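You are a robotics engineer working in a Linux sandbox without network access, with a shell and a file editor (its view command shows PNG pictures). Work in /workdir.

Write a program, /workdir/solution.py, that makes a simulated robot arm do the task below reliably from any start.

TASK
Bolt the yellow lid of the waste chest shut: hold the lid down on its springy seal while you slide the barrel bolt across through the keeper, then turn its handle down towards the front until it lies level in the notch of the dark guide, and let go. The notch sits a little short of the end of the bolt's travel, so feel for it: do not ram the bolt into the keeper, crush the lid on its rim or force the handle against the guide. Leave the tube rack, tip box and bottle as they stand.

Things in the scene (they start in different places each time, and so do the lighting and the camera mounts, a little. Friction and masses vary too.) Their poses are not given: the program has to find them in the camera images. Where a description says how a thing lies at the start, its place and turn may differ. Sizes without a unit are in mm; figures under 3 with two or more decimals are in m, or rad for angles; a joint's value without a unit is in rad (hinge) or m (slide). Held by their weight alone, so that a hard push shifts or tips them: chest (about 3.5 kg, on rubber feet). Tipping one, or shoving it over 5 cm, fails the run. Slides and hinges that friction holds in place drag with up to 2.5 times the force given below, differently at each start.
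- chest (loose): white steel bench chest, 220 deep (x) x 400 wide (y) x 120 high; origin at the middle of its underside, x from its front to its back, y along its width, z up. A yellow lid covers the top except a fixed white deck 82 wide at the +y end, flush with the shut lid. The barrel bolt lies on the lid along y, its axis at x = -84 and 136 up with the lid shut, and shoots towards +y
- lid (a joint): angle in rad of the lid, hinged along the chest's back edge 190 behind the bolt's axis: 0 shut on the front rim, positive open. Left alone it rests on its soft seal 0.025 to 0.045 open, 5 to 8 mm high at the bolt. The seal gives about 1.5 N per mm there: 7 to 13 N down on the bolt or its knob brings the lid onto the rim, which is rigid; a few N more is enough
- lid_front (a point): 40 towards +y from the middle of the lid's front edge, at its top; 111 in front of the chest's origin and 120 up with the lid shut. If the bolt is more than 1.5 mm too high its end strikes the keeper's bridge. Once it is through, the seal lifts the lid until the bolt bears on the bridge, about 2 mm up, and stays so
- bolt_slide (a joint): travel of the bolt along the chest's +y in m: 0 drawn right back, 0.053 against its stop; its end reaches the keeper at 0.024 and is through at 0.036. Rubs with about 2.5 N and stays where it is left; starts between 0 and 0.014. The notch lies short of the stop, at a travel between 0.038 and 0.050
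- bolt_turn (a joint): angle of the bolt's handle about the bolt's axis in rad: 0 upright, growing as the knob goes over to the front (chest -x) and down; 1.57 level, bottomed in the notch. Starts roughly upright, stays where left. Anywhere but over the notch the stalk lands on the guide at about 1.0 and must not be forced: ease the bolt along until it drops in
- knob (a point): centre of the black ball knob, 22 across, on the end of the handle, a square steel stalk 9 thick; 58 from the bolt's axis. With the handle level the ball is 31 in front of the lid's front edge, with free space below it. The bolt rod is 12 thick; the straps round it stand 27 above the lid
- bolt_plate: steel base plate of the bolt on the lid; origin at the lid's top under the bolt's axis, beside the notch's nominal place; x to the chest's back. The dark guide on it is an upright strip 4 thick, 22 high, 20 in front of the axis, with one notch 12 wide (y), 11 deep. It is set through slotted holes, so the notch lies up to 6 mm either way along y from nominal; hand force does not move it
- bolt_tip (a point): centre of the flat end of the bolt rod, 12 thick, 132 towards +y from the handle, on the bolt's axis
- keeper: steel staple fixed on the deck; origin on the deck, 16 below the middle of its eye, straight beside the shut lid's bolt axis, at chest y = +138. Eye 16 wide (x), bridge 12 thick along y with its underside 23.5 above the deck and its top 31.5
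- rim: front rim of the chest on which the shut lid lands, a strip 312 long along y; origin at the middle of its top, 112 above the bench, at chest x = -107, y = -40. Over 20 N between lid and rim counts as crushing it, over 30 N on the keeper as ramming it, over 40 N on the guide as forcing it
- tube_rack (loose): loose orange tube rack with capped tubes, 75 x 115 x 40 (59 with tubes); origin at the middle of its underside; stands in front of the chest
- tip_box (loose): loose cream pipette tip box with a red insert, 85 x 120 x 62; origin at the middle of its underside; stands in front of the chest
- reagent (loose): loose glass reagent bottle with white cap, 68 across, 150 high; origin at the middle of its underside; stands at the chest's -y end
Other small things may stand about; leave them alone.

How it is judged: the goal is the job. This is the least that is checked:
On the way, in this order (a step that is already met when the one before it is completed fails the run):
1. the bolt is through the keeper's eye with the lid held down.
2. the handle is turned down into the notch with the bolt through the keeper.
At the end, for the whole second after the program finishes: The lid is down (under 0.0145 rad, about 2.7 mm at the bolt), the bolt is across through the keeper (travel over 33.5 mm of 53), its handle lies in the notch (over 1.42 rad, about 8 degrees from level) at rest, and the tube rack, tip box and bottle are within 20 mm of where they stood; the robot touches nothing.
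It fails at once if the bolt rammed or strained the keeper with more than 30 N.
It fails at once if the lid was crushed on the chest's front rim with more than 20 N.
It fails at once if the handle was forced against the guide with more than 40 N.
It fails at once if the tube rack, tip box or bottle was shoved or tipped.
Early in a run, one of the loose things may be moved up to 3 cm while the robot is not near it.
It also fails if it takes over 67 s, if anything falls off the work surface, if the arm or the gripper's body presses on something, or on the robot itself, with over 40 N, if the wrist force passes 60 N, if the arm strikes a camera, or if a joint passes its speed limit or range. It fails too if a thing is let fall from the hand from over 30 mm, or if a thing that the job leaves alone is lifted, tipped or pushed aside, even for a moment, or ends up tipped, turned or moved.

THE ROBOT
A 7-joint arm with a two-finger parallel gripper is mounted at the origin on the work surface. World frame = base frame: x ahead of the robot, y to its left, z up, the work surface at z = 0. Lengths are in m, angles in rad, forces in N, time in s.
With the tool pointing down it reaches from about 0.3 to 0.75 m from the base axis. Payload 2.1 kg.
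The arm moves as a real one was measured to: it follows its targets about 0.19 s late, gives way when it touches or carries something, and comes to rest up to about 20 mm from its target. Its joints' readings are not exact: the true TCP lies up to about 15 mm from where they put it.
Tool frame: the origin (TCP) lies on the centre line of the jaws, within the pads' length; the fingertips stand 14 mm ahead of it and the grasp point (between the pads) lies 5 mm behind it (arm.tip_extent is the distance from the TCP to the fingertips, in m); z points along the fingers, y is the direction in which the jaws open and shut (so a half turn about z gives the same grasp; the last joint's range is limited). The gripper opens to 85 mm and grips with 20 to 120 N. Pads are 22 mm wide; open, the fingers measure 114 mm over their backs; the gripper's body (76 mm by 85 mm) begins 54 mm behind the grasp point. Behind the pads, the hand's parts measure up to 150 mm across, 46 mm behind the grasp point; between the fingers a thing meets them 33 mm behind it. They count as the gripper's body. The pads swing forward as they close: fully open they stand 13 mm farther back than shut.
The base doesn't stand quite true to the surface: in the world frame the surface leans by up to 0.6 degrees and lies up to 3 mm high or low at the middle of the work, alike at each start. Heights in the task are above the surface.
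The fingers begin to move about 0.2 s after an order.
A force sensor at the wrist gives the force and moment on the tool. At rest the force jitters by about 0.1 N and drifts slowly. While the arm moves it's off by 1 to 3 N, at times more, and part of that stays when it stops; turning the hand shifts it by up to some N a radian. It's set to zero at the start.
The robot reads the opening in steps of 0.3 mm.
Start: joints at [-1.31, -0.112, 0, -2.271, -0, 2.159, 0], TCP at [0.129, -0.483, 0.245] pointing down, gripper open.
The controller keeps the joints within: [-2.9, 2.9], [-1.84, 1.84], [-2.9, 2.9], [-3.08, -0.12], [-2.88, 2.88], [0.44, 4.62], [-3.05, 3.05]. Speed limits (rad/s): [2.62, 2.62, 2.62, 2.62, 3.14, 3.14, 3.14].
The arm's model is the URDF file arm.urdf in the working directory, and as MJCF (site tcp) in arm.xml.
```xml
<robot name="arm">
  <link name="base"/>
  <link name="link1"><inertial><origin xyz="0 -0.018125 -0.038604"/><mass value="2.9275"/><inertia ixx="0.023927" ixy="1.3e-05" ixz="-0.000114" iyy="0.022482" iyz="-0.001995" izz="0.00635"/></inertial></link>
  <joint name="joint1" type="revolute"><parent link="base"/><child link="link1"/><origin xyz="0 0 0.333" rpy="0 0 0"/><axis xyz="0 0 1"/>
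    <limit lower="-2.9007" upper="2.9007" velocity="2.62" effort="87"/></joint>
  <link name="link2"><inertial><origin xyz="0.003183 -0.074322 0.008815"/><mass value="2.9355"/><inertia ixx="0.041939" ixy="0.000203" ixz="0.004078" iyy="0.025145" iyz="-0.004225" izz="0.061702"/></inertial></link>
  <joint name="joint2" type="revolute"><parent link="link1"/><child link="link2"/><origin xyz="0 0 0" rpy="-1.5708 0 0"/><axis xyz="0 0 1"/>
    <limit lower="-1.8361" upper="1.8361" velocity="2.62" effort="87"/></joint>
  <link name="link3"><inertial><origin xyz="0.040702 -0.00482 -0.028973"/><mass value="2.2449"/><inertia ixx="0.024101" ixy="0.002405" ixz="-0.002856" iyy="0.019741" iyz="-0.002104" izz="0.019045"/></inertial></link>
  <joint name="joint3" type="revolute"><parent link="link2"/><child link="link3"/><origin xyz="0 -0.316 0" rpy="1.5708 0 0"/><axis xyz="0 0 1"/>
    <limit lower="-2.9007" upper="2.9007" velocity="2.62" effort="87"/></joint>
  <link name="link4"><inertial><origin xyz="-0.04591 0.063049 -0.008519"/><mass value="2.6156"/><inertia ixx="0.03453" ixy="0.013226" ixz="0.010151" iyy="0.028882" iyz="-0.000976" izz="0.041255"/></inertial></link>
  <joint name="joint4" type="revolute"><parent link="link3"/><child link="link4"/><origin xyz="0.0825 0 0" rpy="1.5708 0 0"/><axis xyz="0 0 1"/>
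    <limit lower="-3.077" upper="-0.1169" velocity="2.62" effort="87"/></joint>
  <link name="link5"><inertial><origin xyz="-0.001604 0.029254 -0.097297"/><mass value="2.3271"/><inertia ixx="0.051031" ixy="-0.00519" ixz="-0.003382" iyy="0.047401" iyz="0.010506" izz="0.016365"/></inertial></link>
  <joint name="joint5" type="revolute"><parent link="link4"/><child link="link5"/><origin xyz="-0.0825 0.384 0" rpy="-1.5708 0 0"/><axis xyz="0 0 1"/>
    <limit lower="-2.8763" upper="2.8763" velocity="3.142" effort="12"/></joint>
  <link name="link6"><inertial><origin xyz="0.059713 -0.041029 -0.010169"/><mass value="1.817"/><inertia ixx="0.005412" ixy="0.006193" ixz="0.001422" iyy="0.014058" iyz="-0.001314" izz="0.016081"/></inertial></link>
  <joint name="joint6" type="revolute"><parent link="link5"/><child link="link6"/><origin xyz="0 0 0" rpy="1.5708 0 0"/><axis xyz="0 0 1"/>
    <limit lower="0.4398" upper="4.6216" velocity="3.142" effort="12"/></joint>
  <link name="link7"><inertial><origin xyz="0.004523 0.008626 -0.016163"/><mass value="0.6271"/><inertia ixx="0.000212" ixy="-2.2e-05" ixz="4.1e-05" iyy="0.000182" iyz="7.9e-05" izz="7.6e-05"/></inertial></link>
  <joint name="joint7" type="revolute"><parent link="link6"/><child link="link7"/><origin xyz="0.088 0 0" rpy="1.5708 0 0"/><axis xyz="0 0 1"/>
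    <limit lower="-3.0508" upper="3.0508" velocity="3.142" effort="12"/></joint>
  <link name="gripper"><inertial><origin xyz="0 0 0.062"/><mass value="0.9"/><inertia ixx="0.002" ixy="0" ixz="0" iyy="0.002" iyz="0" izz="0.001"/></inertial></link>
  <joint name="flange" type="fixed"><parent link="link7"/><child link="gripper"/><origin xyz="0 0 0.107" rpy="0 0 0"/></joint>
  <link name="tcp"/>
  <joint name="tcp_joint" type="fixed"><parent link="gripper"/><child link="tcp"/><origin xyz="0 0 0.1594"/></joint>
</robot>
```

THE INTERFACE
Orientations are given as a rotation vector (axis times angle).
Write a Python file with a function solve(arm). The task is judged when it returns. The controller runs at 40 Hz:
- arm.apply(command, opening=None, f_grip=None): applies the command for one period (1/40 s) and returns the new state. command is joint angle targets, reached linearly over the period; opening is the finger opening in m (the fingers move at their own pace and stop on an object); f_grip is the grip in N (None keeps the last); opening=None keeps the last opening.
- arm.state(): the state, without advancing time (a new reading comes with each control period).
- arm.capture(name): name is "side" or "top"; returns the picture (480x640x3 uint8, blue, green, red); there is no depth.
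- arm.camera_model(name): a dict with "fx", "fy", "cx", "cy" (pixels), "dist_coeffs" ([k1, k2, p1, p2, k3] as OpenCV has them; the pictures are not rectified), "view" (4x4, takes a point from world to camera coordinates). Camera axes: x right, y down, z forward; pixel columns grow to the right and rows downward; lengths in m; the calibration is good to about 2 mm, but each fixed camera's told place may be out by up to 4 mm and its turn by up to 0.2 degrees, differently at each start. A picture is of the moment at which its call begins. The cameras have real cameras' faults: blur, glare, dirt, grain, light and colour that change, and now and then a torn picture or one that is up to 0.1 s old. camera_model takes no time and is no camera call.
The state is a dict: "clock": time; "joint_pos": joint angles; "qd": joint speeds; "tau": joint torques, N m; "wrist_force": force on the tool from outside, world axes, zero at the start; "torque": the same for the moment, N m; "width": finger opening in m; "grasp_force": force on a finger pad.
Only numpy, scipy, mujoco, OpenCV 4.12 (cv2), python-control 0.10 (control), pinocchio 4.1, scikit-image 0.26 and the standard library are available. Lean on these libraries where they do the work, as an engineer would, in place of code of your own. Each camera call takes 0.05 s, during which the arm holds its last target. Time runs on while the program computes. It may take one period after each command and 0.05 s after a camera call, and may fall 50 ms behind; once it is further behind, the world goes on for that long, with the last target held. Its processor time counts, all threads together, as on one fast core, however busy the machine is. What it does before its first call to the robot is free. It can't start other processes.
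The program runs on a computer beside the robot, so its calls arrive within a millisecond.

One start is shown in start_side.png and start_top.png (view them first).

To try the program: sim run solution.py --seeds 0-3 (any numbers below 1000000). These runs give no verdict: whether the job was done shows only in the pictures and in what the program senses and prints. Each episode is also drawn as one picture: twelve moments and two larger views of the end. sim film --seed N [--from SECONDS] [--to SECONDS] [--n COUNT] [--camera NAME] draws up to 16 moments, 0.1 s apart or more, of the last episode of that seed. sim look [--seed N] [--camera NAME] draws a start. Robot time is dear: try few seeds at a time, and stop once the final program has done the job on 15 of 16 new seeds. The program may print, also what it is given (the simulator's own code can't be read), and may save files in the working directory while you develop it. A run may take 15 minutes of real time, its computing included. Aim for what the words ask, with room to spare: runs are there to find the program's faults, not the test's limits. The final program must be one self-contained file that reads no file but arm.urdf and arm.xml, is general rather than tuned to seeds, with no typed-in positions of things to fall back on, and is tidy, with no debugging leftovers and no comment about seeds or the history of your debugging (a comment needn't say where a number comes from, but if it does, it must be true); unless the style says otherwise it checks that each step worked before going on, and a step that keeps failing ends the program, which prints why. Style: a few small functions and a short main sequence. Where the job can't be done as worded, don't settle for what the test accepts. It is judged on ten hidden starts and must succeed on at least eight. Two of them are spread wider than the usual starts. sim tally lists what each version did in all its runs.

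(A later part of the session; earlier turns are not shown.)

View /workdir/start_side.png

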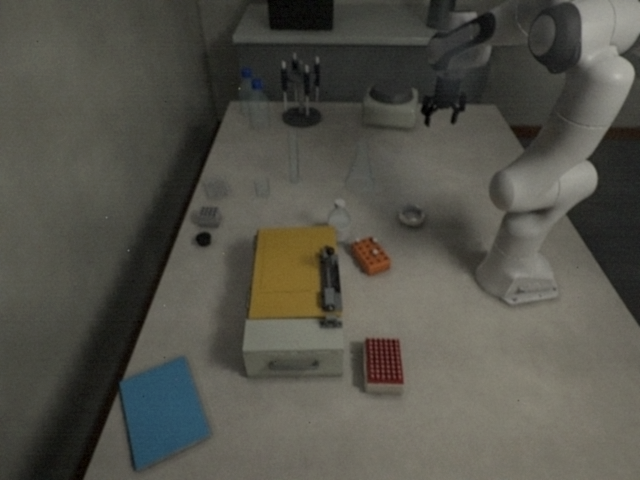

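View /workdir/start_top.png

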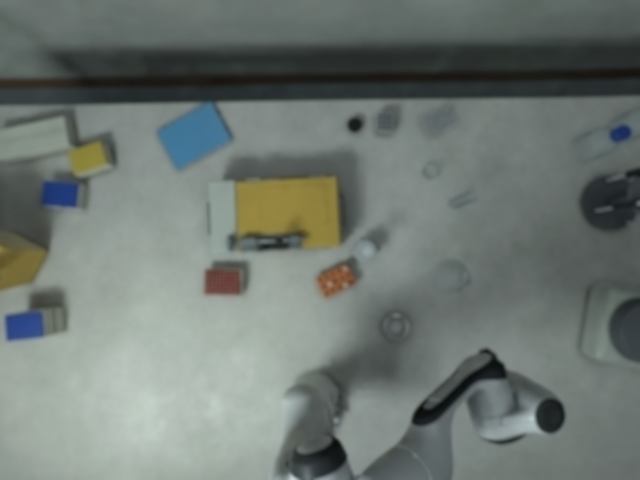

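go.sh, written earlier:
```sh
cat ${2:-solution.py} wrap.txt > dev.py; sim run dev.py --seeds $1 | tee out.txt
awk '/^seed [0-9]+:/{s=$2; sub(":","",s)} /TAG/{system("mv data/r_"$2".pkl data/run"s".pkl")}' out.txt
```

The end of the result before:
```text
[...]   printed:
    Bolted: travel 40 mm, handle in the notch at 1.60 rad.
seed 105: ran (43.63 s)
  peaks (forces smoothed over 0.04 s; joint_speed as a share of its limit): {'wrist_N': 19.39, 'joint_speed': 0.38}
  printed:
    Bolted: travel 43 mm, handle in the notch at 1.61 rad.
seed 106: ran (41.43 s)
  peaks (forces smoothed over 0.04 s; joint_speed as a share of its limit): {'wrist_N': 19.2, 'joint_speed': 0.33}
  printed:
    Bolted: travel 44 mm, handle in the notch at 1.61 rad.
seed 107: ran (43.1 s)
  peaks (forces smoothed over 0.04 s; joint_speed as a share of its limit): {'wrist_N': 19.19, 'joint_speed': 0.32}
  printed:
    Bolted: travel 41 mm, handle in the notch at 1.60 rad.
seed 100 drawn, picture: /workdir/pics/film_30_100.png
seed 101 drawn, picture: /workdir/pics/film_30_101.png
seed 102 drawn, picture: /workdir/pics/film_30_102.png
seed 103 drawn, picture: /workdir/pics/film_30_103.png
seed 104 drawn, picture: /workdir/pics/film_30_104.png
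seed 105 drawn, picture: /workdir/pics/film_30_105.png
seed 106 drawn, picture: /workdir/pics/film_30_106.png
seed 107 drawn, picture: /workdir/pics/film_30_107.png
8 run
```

```bash
cd /workdir; sim run solution.py --seeds 108-115 | grep -v drawn; sim tally
cat > fin.py <<'E'
import cv2,glob,numpy as np
T=[]
for s in range(100,116):
    im=cv2.imread(sorted(glob.glob(f'pics/film_*_{s}.png'))[-1])
    e=im[675:,600:][170:420,160:430]; a=cv2.resize(im[:225,:300],(600,450),interpolation=cv2.INTER_CUBIC)[170:420,160:430]
    t=np.hstack([a,e]).astype(float); t=(np.clip(t/np.percentile(t,98),0,1)**.8*255).astype(np.uint8)
    t=cv2.resize(t,None,fx=1.7,fy=1.7,interpolation=cv2.INTER_CUBIC); cv2.putText(t,str(s),(5,25),0,.8,(255,0,0),2); T.append(t)
for k in(0,1): cv2.imwrite(f'pics/fin{k}.png',np.vstack([np.hstack(T[i:i+2]) for i in range(8*k,8*k+8,2)]))
E
python3 fin.py
```

View /workdir/pics/fin0.png

View /workdir/pics/fin1.png

```text
seed 108: ran (43.8 s)
  peaks (forces smoothed over 0.04 s; joint_speed as a share of its limit): {'wrist_N': 19.5, 'joint_speed': 0.38}
  printed:
    Bolted: travel 40 mm, handle in the notch at 1.61 rad.
seed 109: ran (42.6 s)
  peaks (forces smoothed over 0.04 s; joint_speed as a share of its limit): {'wrist_N': 19.12, 'joint_speed': 0.37}
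  printed:
    Bolted: travel 39 mm, handle in the notch at 1.60 rad.
seed 110: ran (43.0 s)
  peaks (forces smoothed over 0.04 s; joint_speed as a share of its limit): {'wrist_N': 18.96, 'joint_speed': 0.36}
  printed:
    Bolted: travel 45 mm, handle in the notch at 1.59 rad.
seed 111: ran (41.48 s)
  peaks (forces smoothed over 0.04 s; joint_speed as a share of its limit): {'wrist_N': 19.07, 'joint_speed': 0.34}
  printed:
    Bolted: travel 46 mm, handle in the notch at 1.59 rad.
seed 112: ran (41.45 s)
  peaks (forces smoothed over 0.04 s; joint_speed as a share of its limit): {'wrist_N': 19.44, 'joint_speed': 0.37}
  printed:
    Bolted: travel 47 mm, handle in the notch at 1.60 rad.
seed 113: ran (42.6 s)
  peaks (forces smoothed over 0.04 s; joint_speed as a share of its limit): {'wrist_N': 19.08, 'joint_speed': 0.35}
  printed:
    Bolted: travel 48 mm, handle in the notch at 1.62 rad.
seed 114: ran (42.6 s)
  peaks (forces smoothed over 0.04 s; joint_speed as a share of its limit): {'wrist_N': 19.14, 'joint_speed': 0.32}
  printed:
    Bolted: travel 38 mm, handle in the notch at 1.59 rad.
seed 115: ran (40.58 s)
  peaks (forces smoothed over 0.04 s; joint_speed as a share of its limit): {'wrist_N': 19.09, 'joint_speed': 0.31}
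  printed:
    Trying again: no knob seen between 1.4 and 1.7 rad of turn
    Gave up: no knob seen between 1.4 and 1.7 rad of turn
8 run
version 1, grab.py: 12 runs, on seeds 0-11; peak wrist force 0 N, highest fall 0 mm, largest shift of a thing to be left alone 0 mm
version 2, ident.py: 1 runs, on seeds 0; peak wrist force 19 N, highest fall 0 mm, largest shift of a thing to be left alone 0 mm
version 3, dev.py: 1 runs, on seeds 0; peak wrist force 20 N, highest fall 0 mm, largest shift of a thing to be left alone 0 mm
version 4, dev.py: 1 runs, on seeds 0; peak wrist force 19 N, highest fall 0 mm, largest shift of a thing to be left alone 0 mm
version 5, dev.py: 1 runs, on seeds 0; peak wrist force 19 N, highest fall 0 mm, largest shift of a thing to be left alone 0 mm
version 6, dev.py: 4 runs, on seeds 1,3,7,9; peak wrist force 20 N, highest fall 0 mm, largest shift of a thing to be left alone 0 mm
version 7, dev.py: 1 runs, on seeds 2; peak wrist force 13 N, highest fall 0 mm, largest shift of a thing to be left alone 0 mm
version 8, dev.py: 1 runs, on seeds 4; peak wrist force 20 N, highest fall 0 mm, largest shift of a thing to be left alone 0 mm
version 9, solution.py as it stands: 16 runs, on seeds 100-115; peak wrist force 20 N, highest fall 0 mm, largest shift of a thing to be left alone 0 mm
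```

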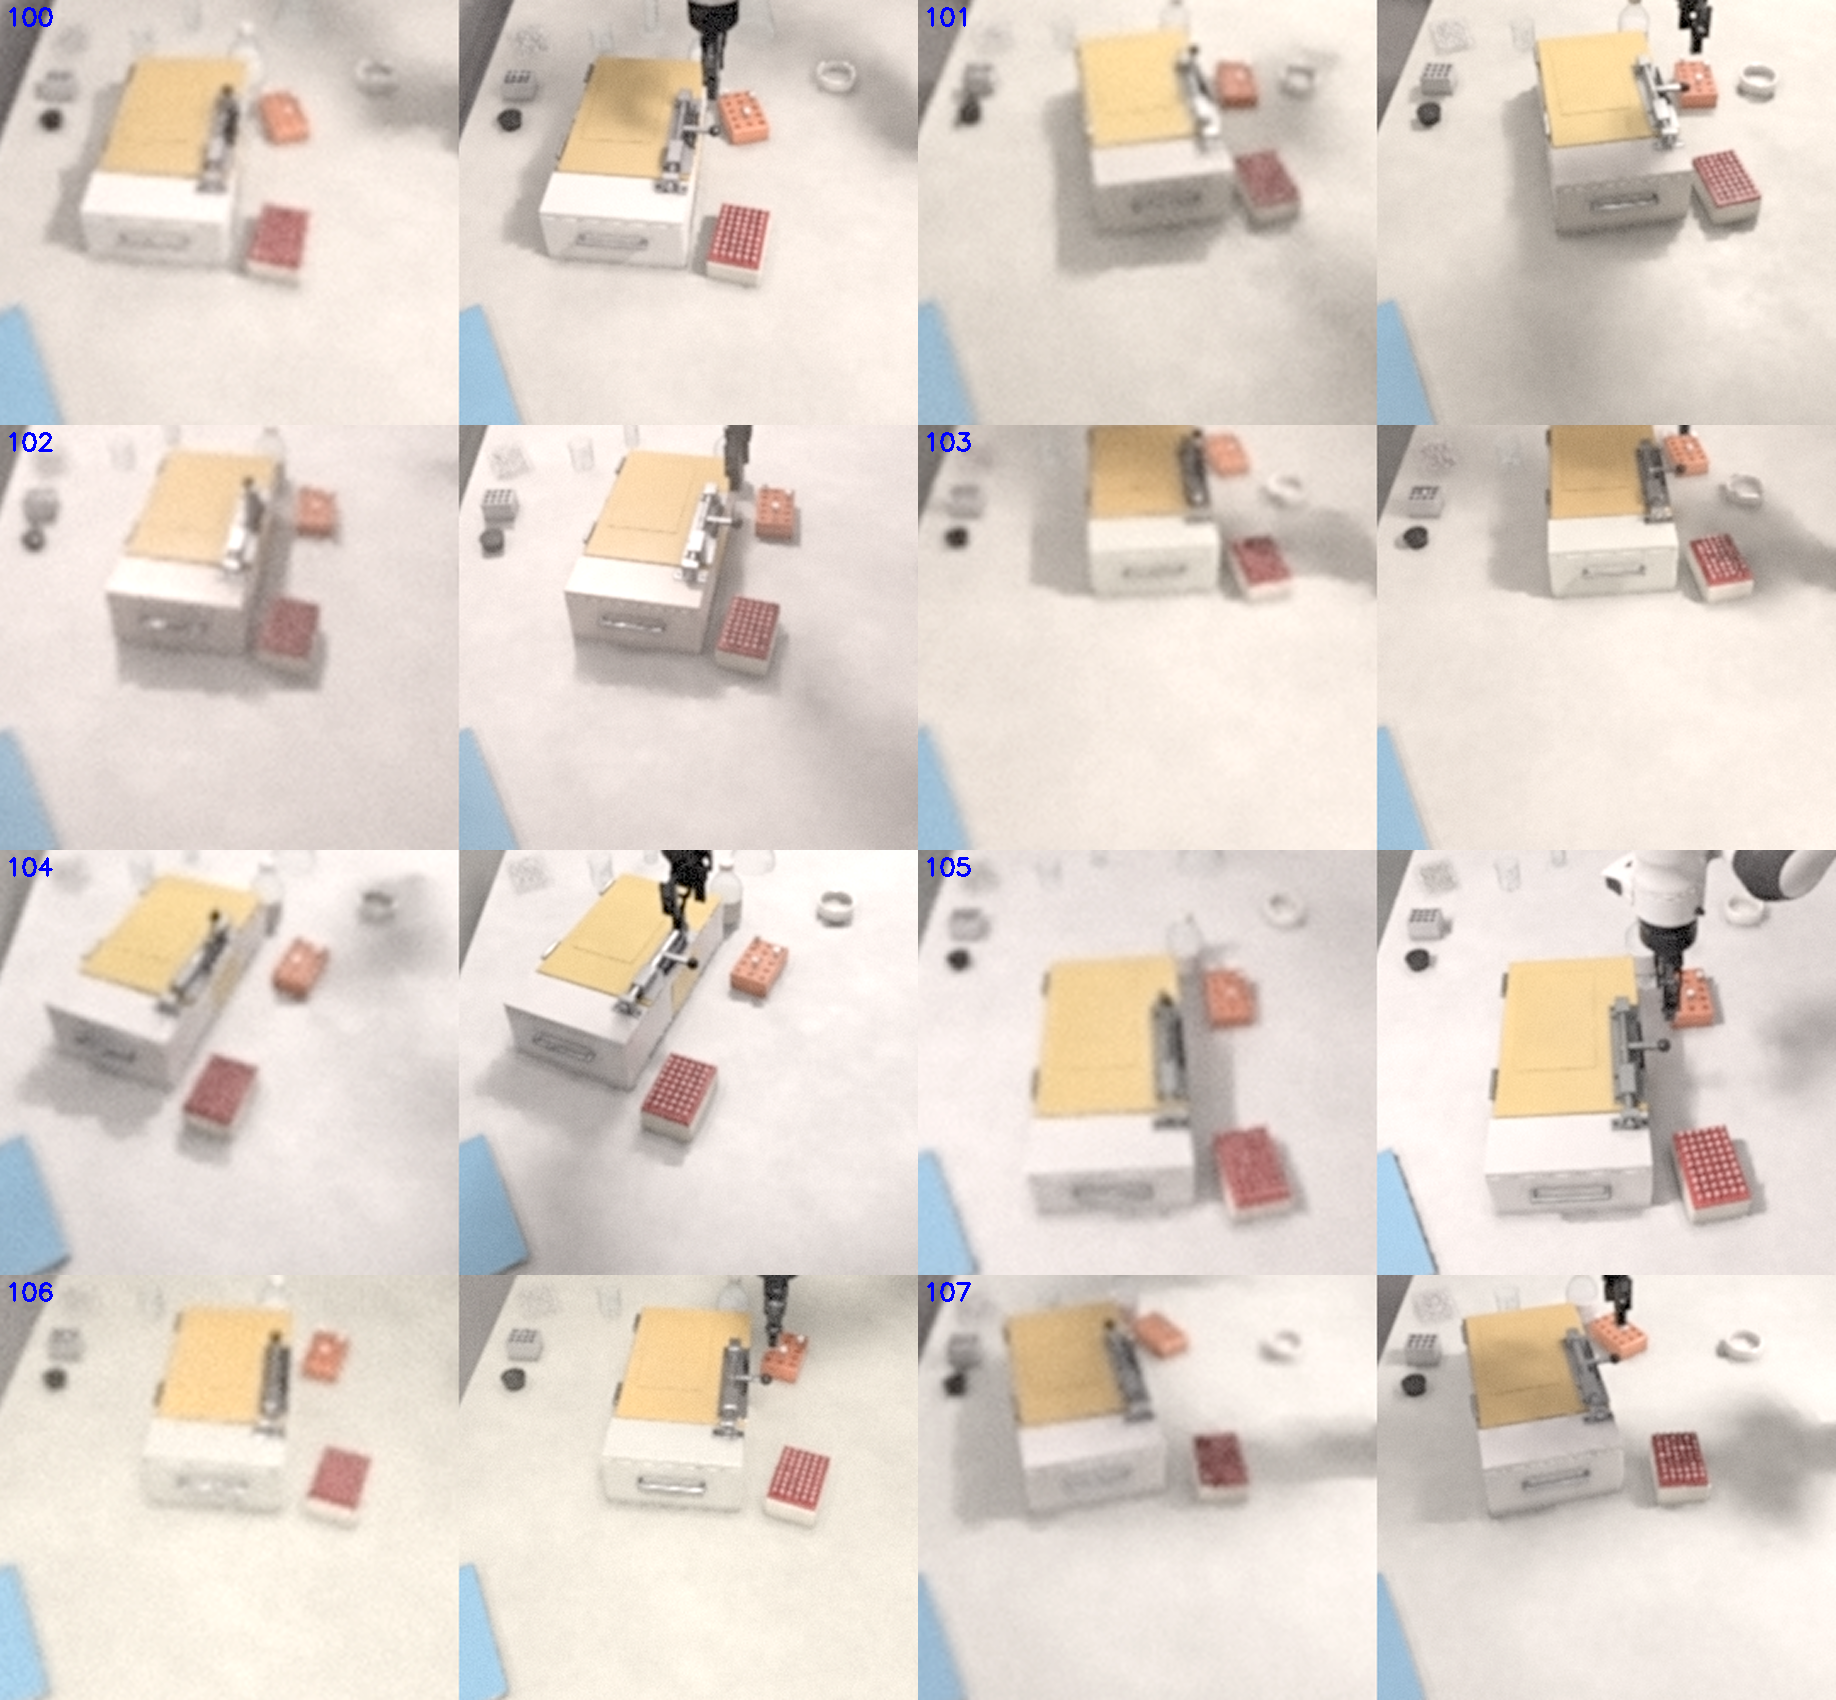

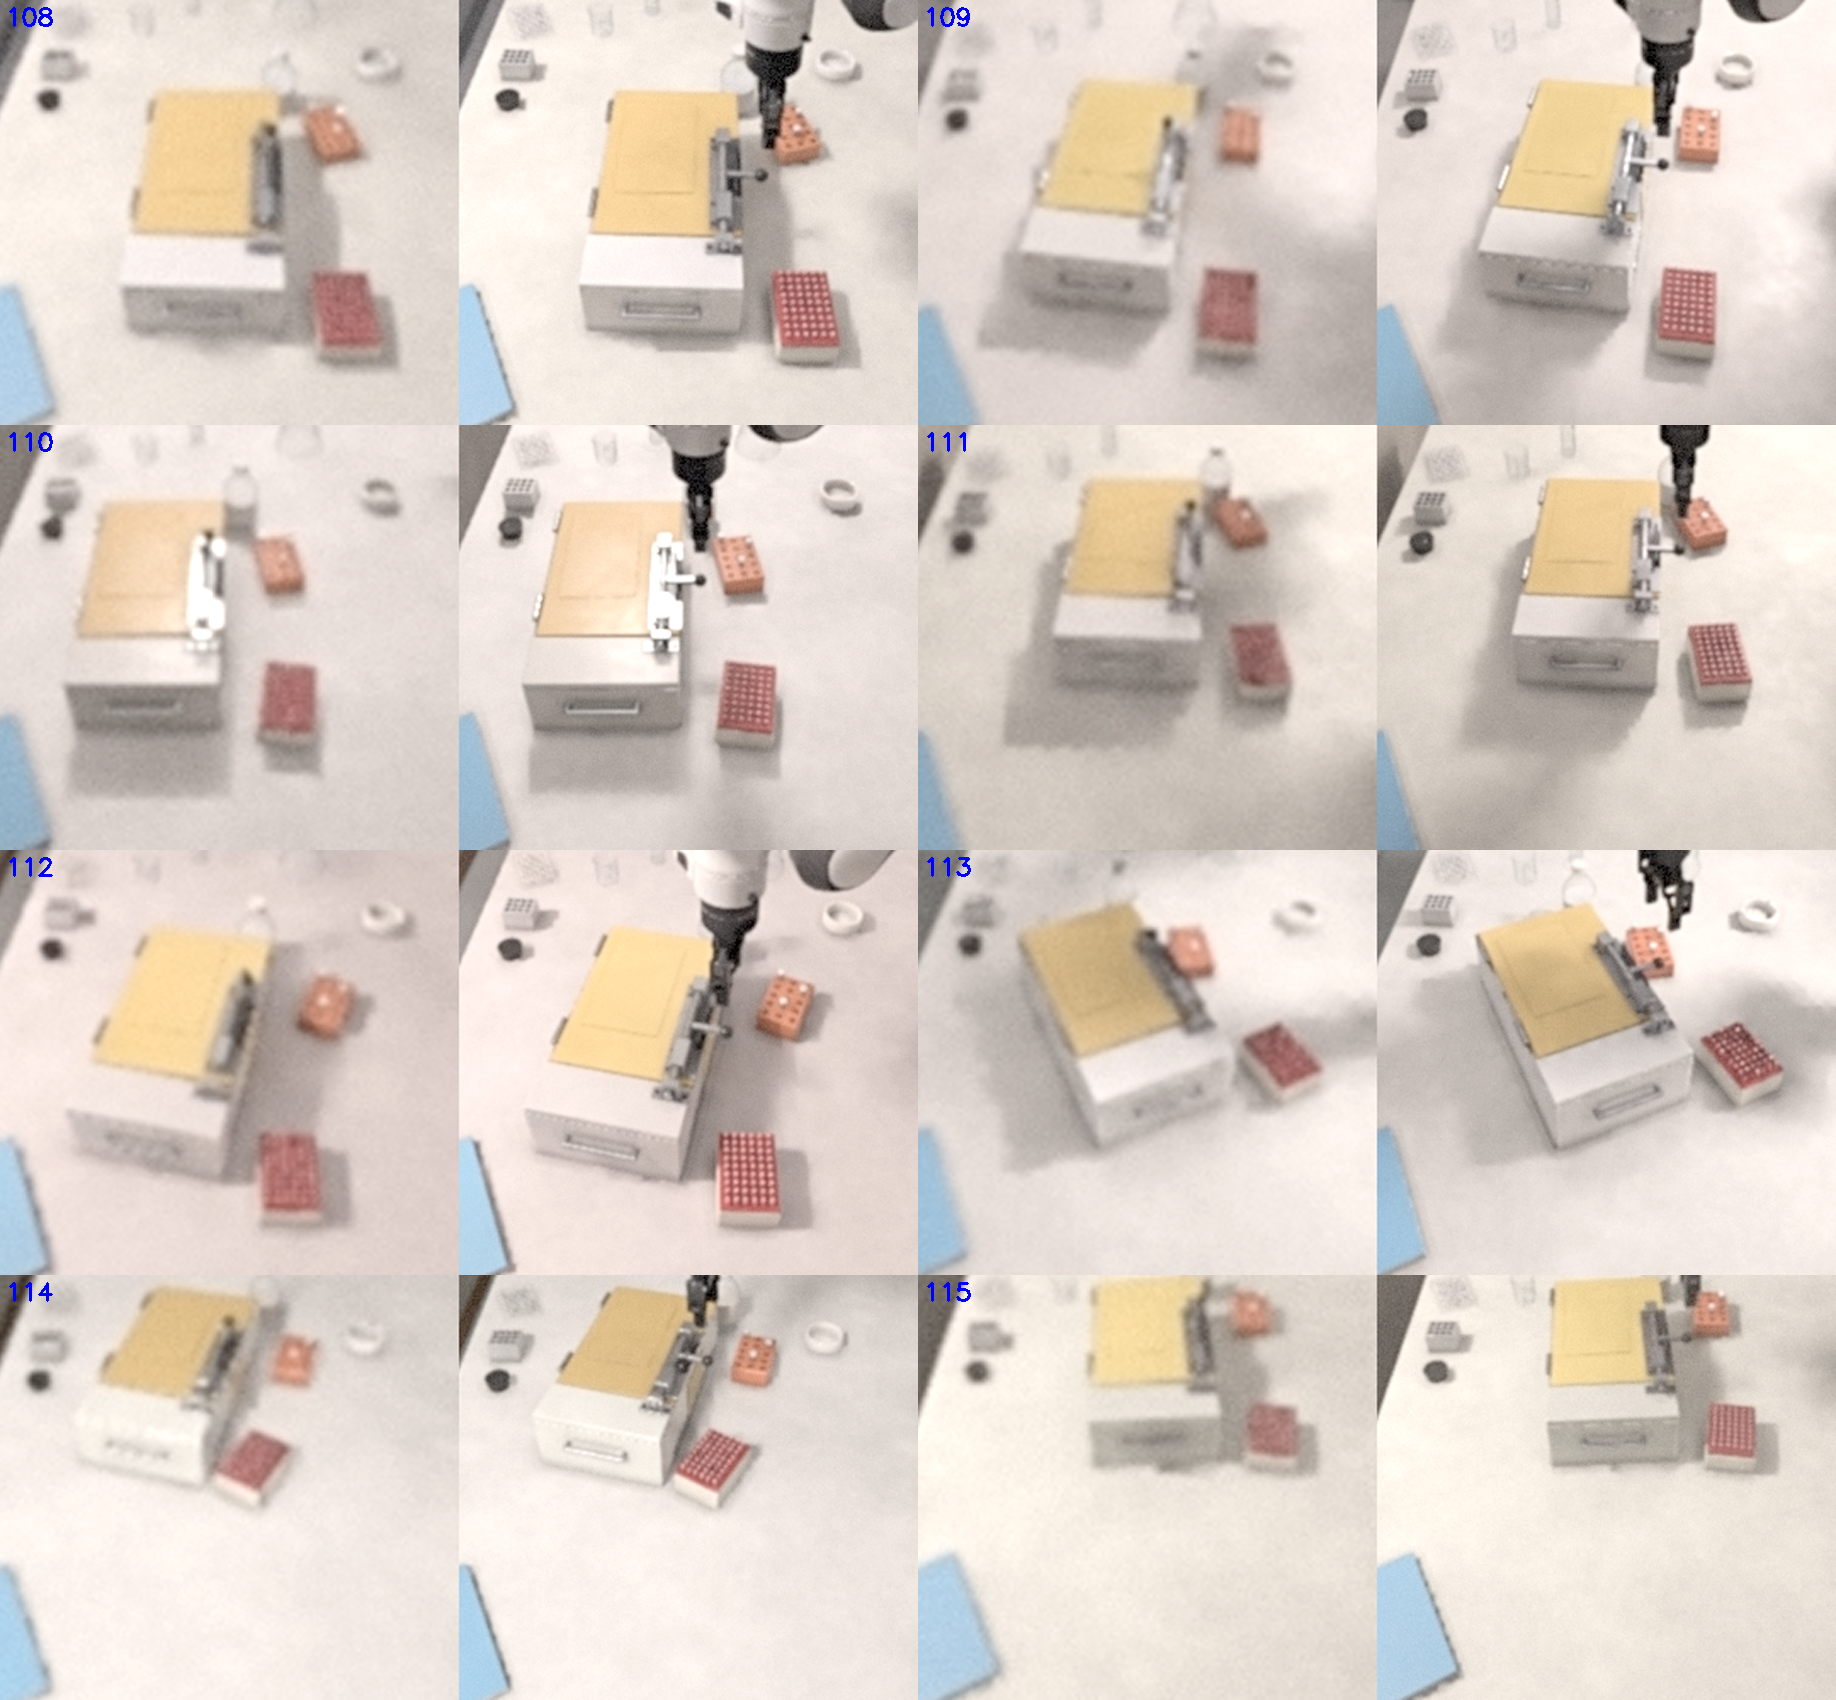

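```bash
cd /workdir; python3 -c "
import cv2,glob,numpy as np
im=cv2.imread(glob.glob('pics/film_*_115.png')[0])[675:]
cv2.imwrite('pics/z115.png',cv2.resize(np.hstack([im[150:300,240:420],im[150:300,840:1020]]),None,fx=5,fy=5,interpolation=cv2.INTER_CUBIC))"
mkdir -p dev; mv e[0-9].py ed.py f1.py f2.py fin.py end.py off*.py p.py q.py v*.py tmpsol.py dev.py grab.py ident.py go.sh wrap.txt out.txt data dev/; ls
```

View /workdir/pics/z115.png

```text
arm.urdf
arm.xml
dev
pics
solution.py
start_side.png
start_top.png
```

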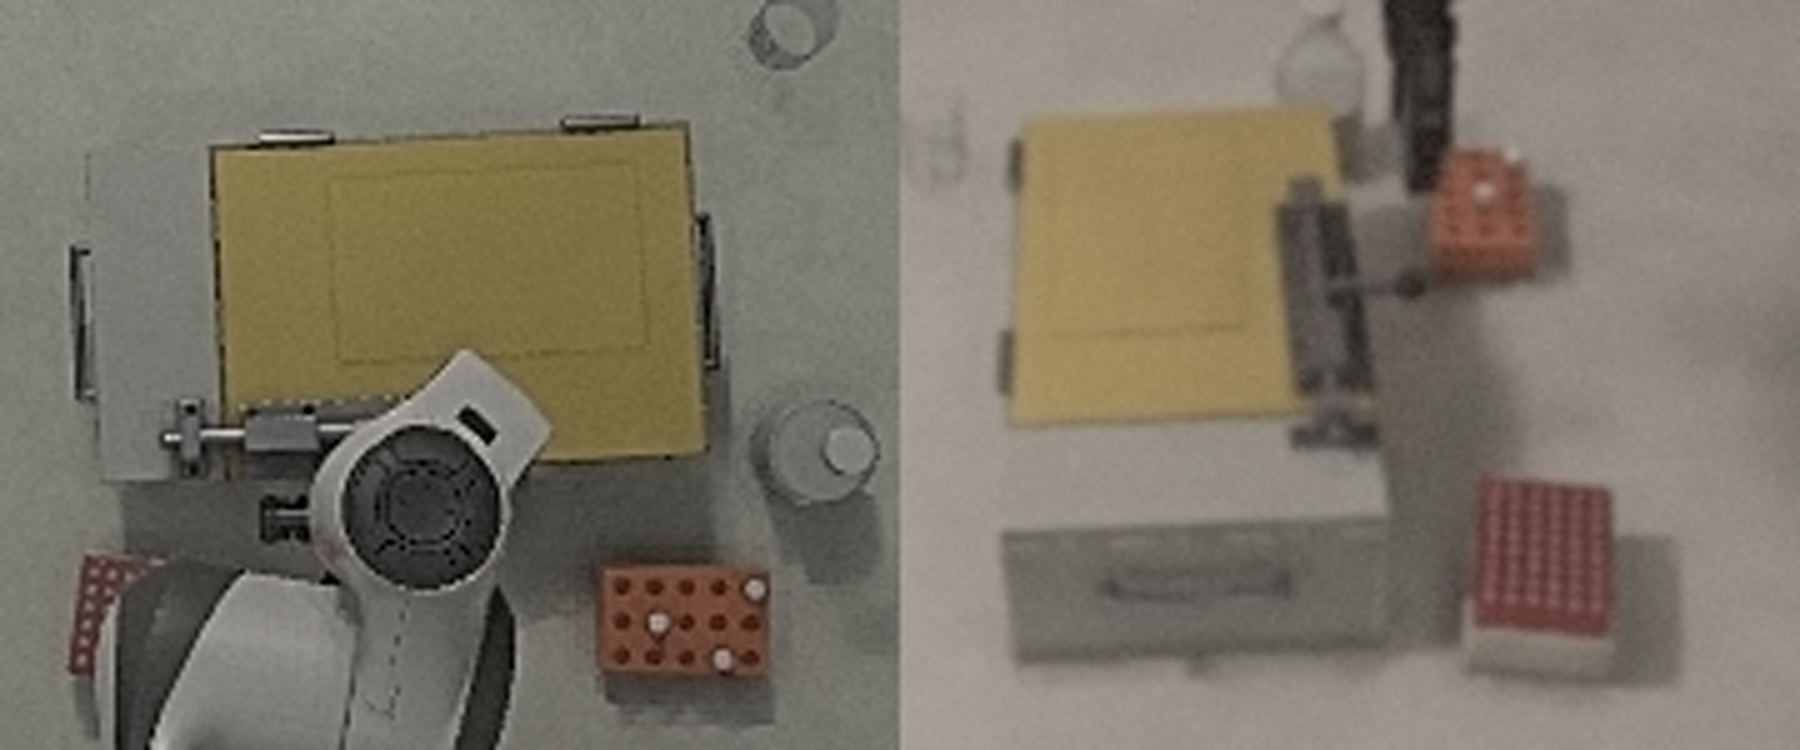

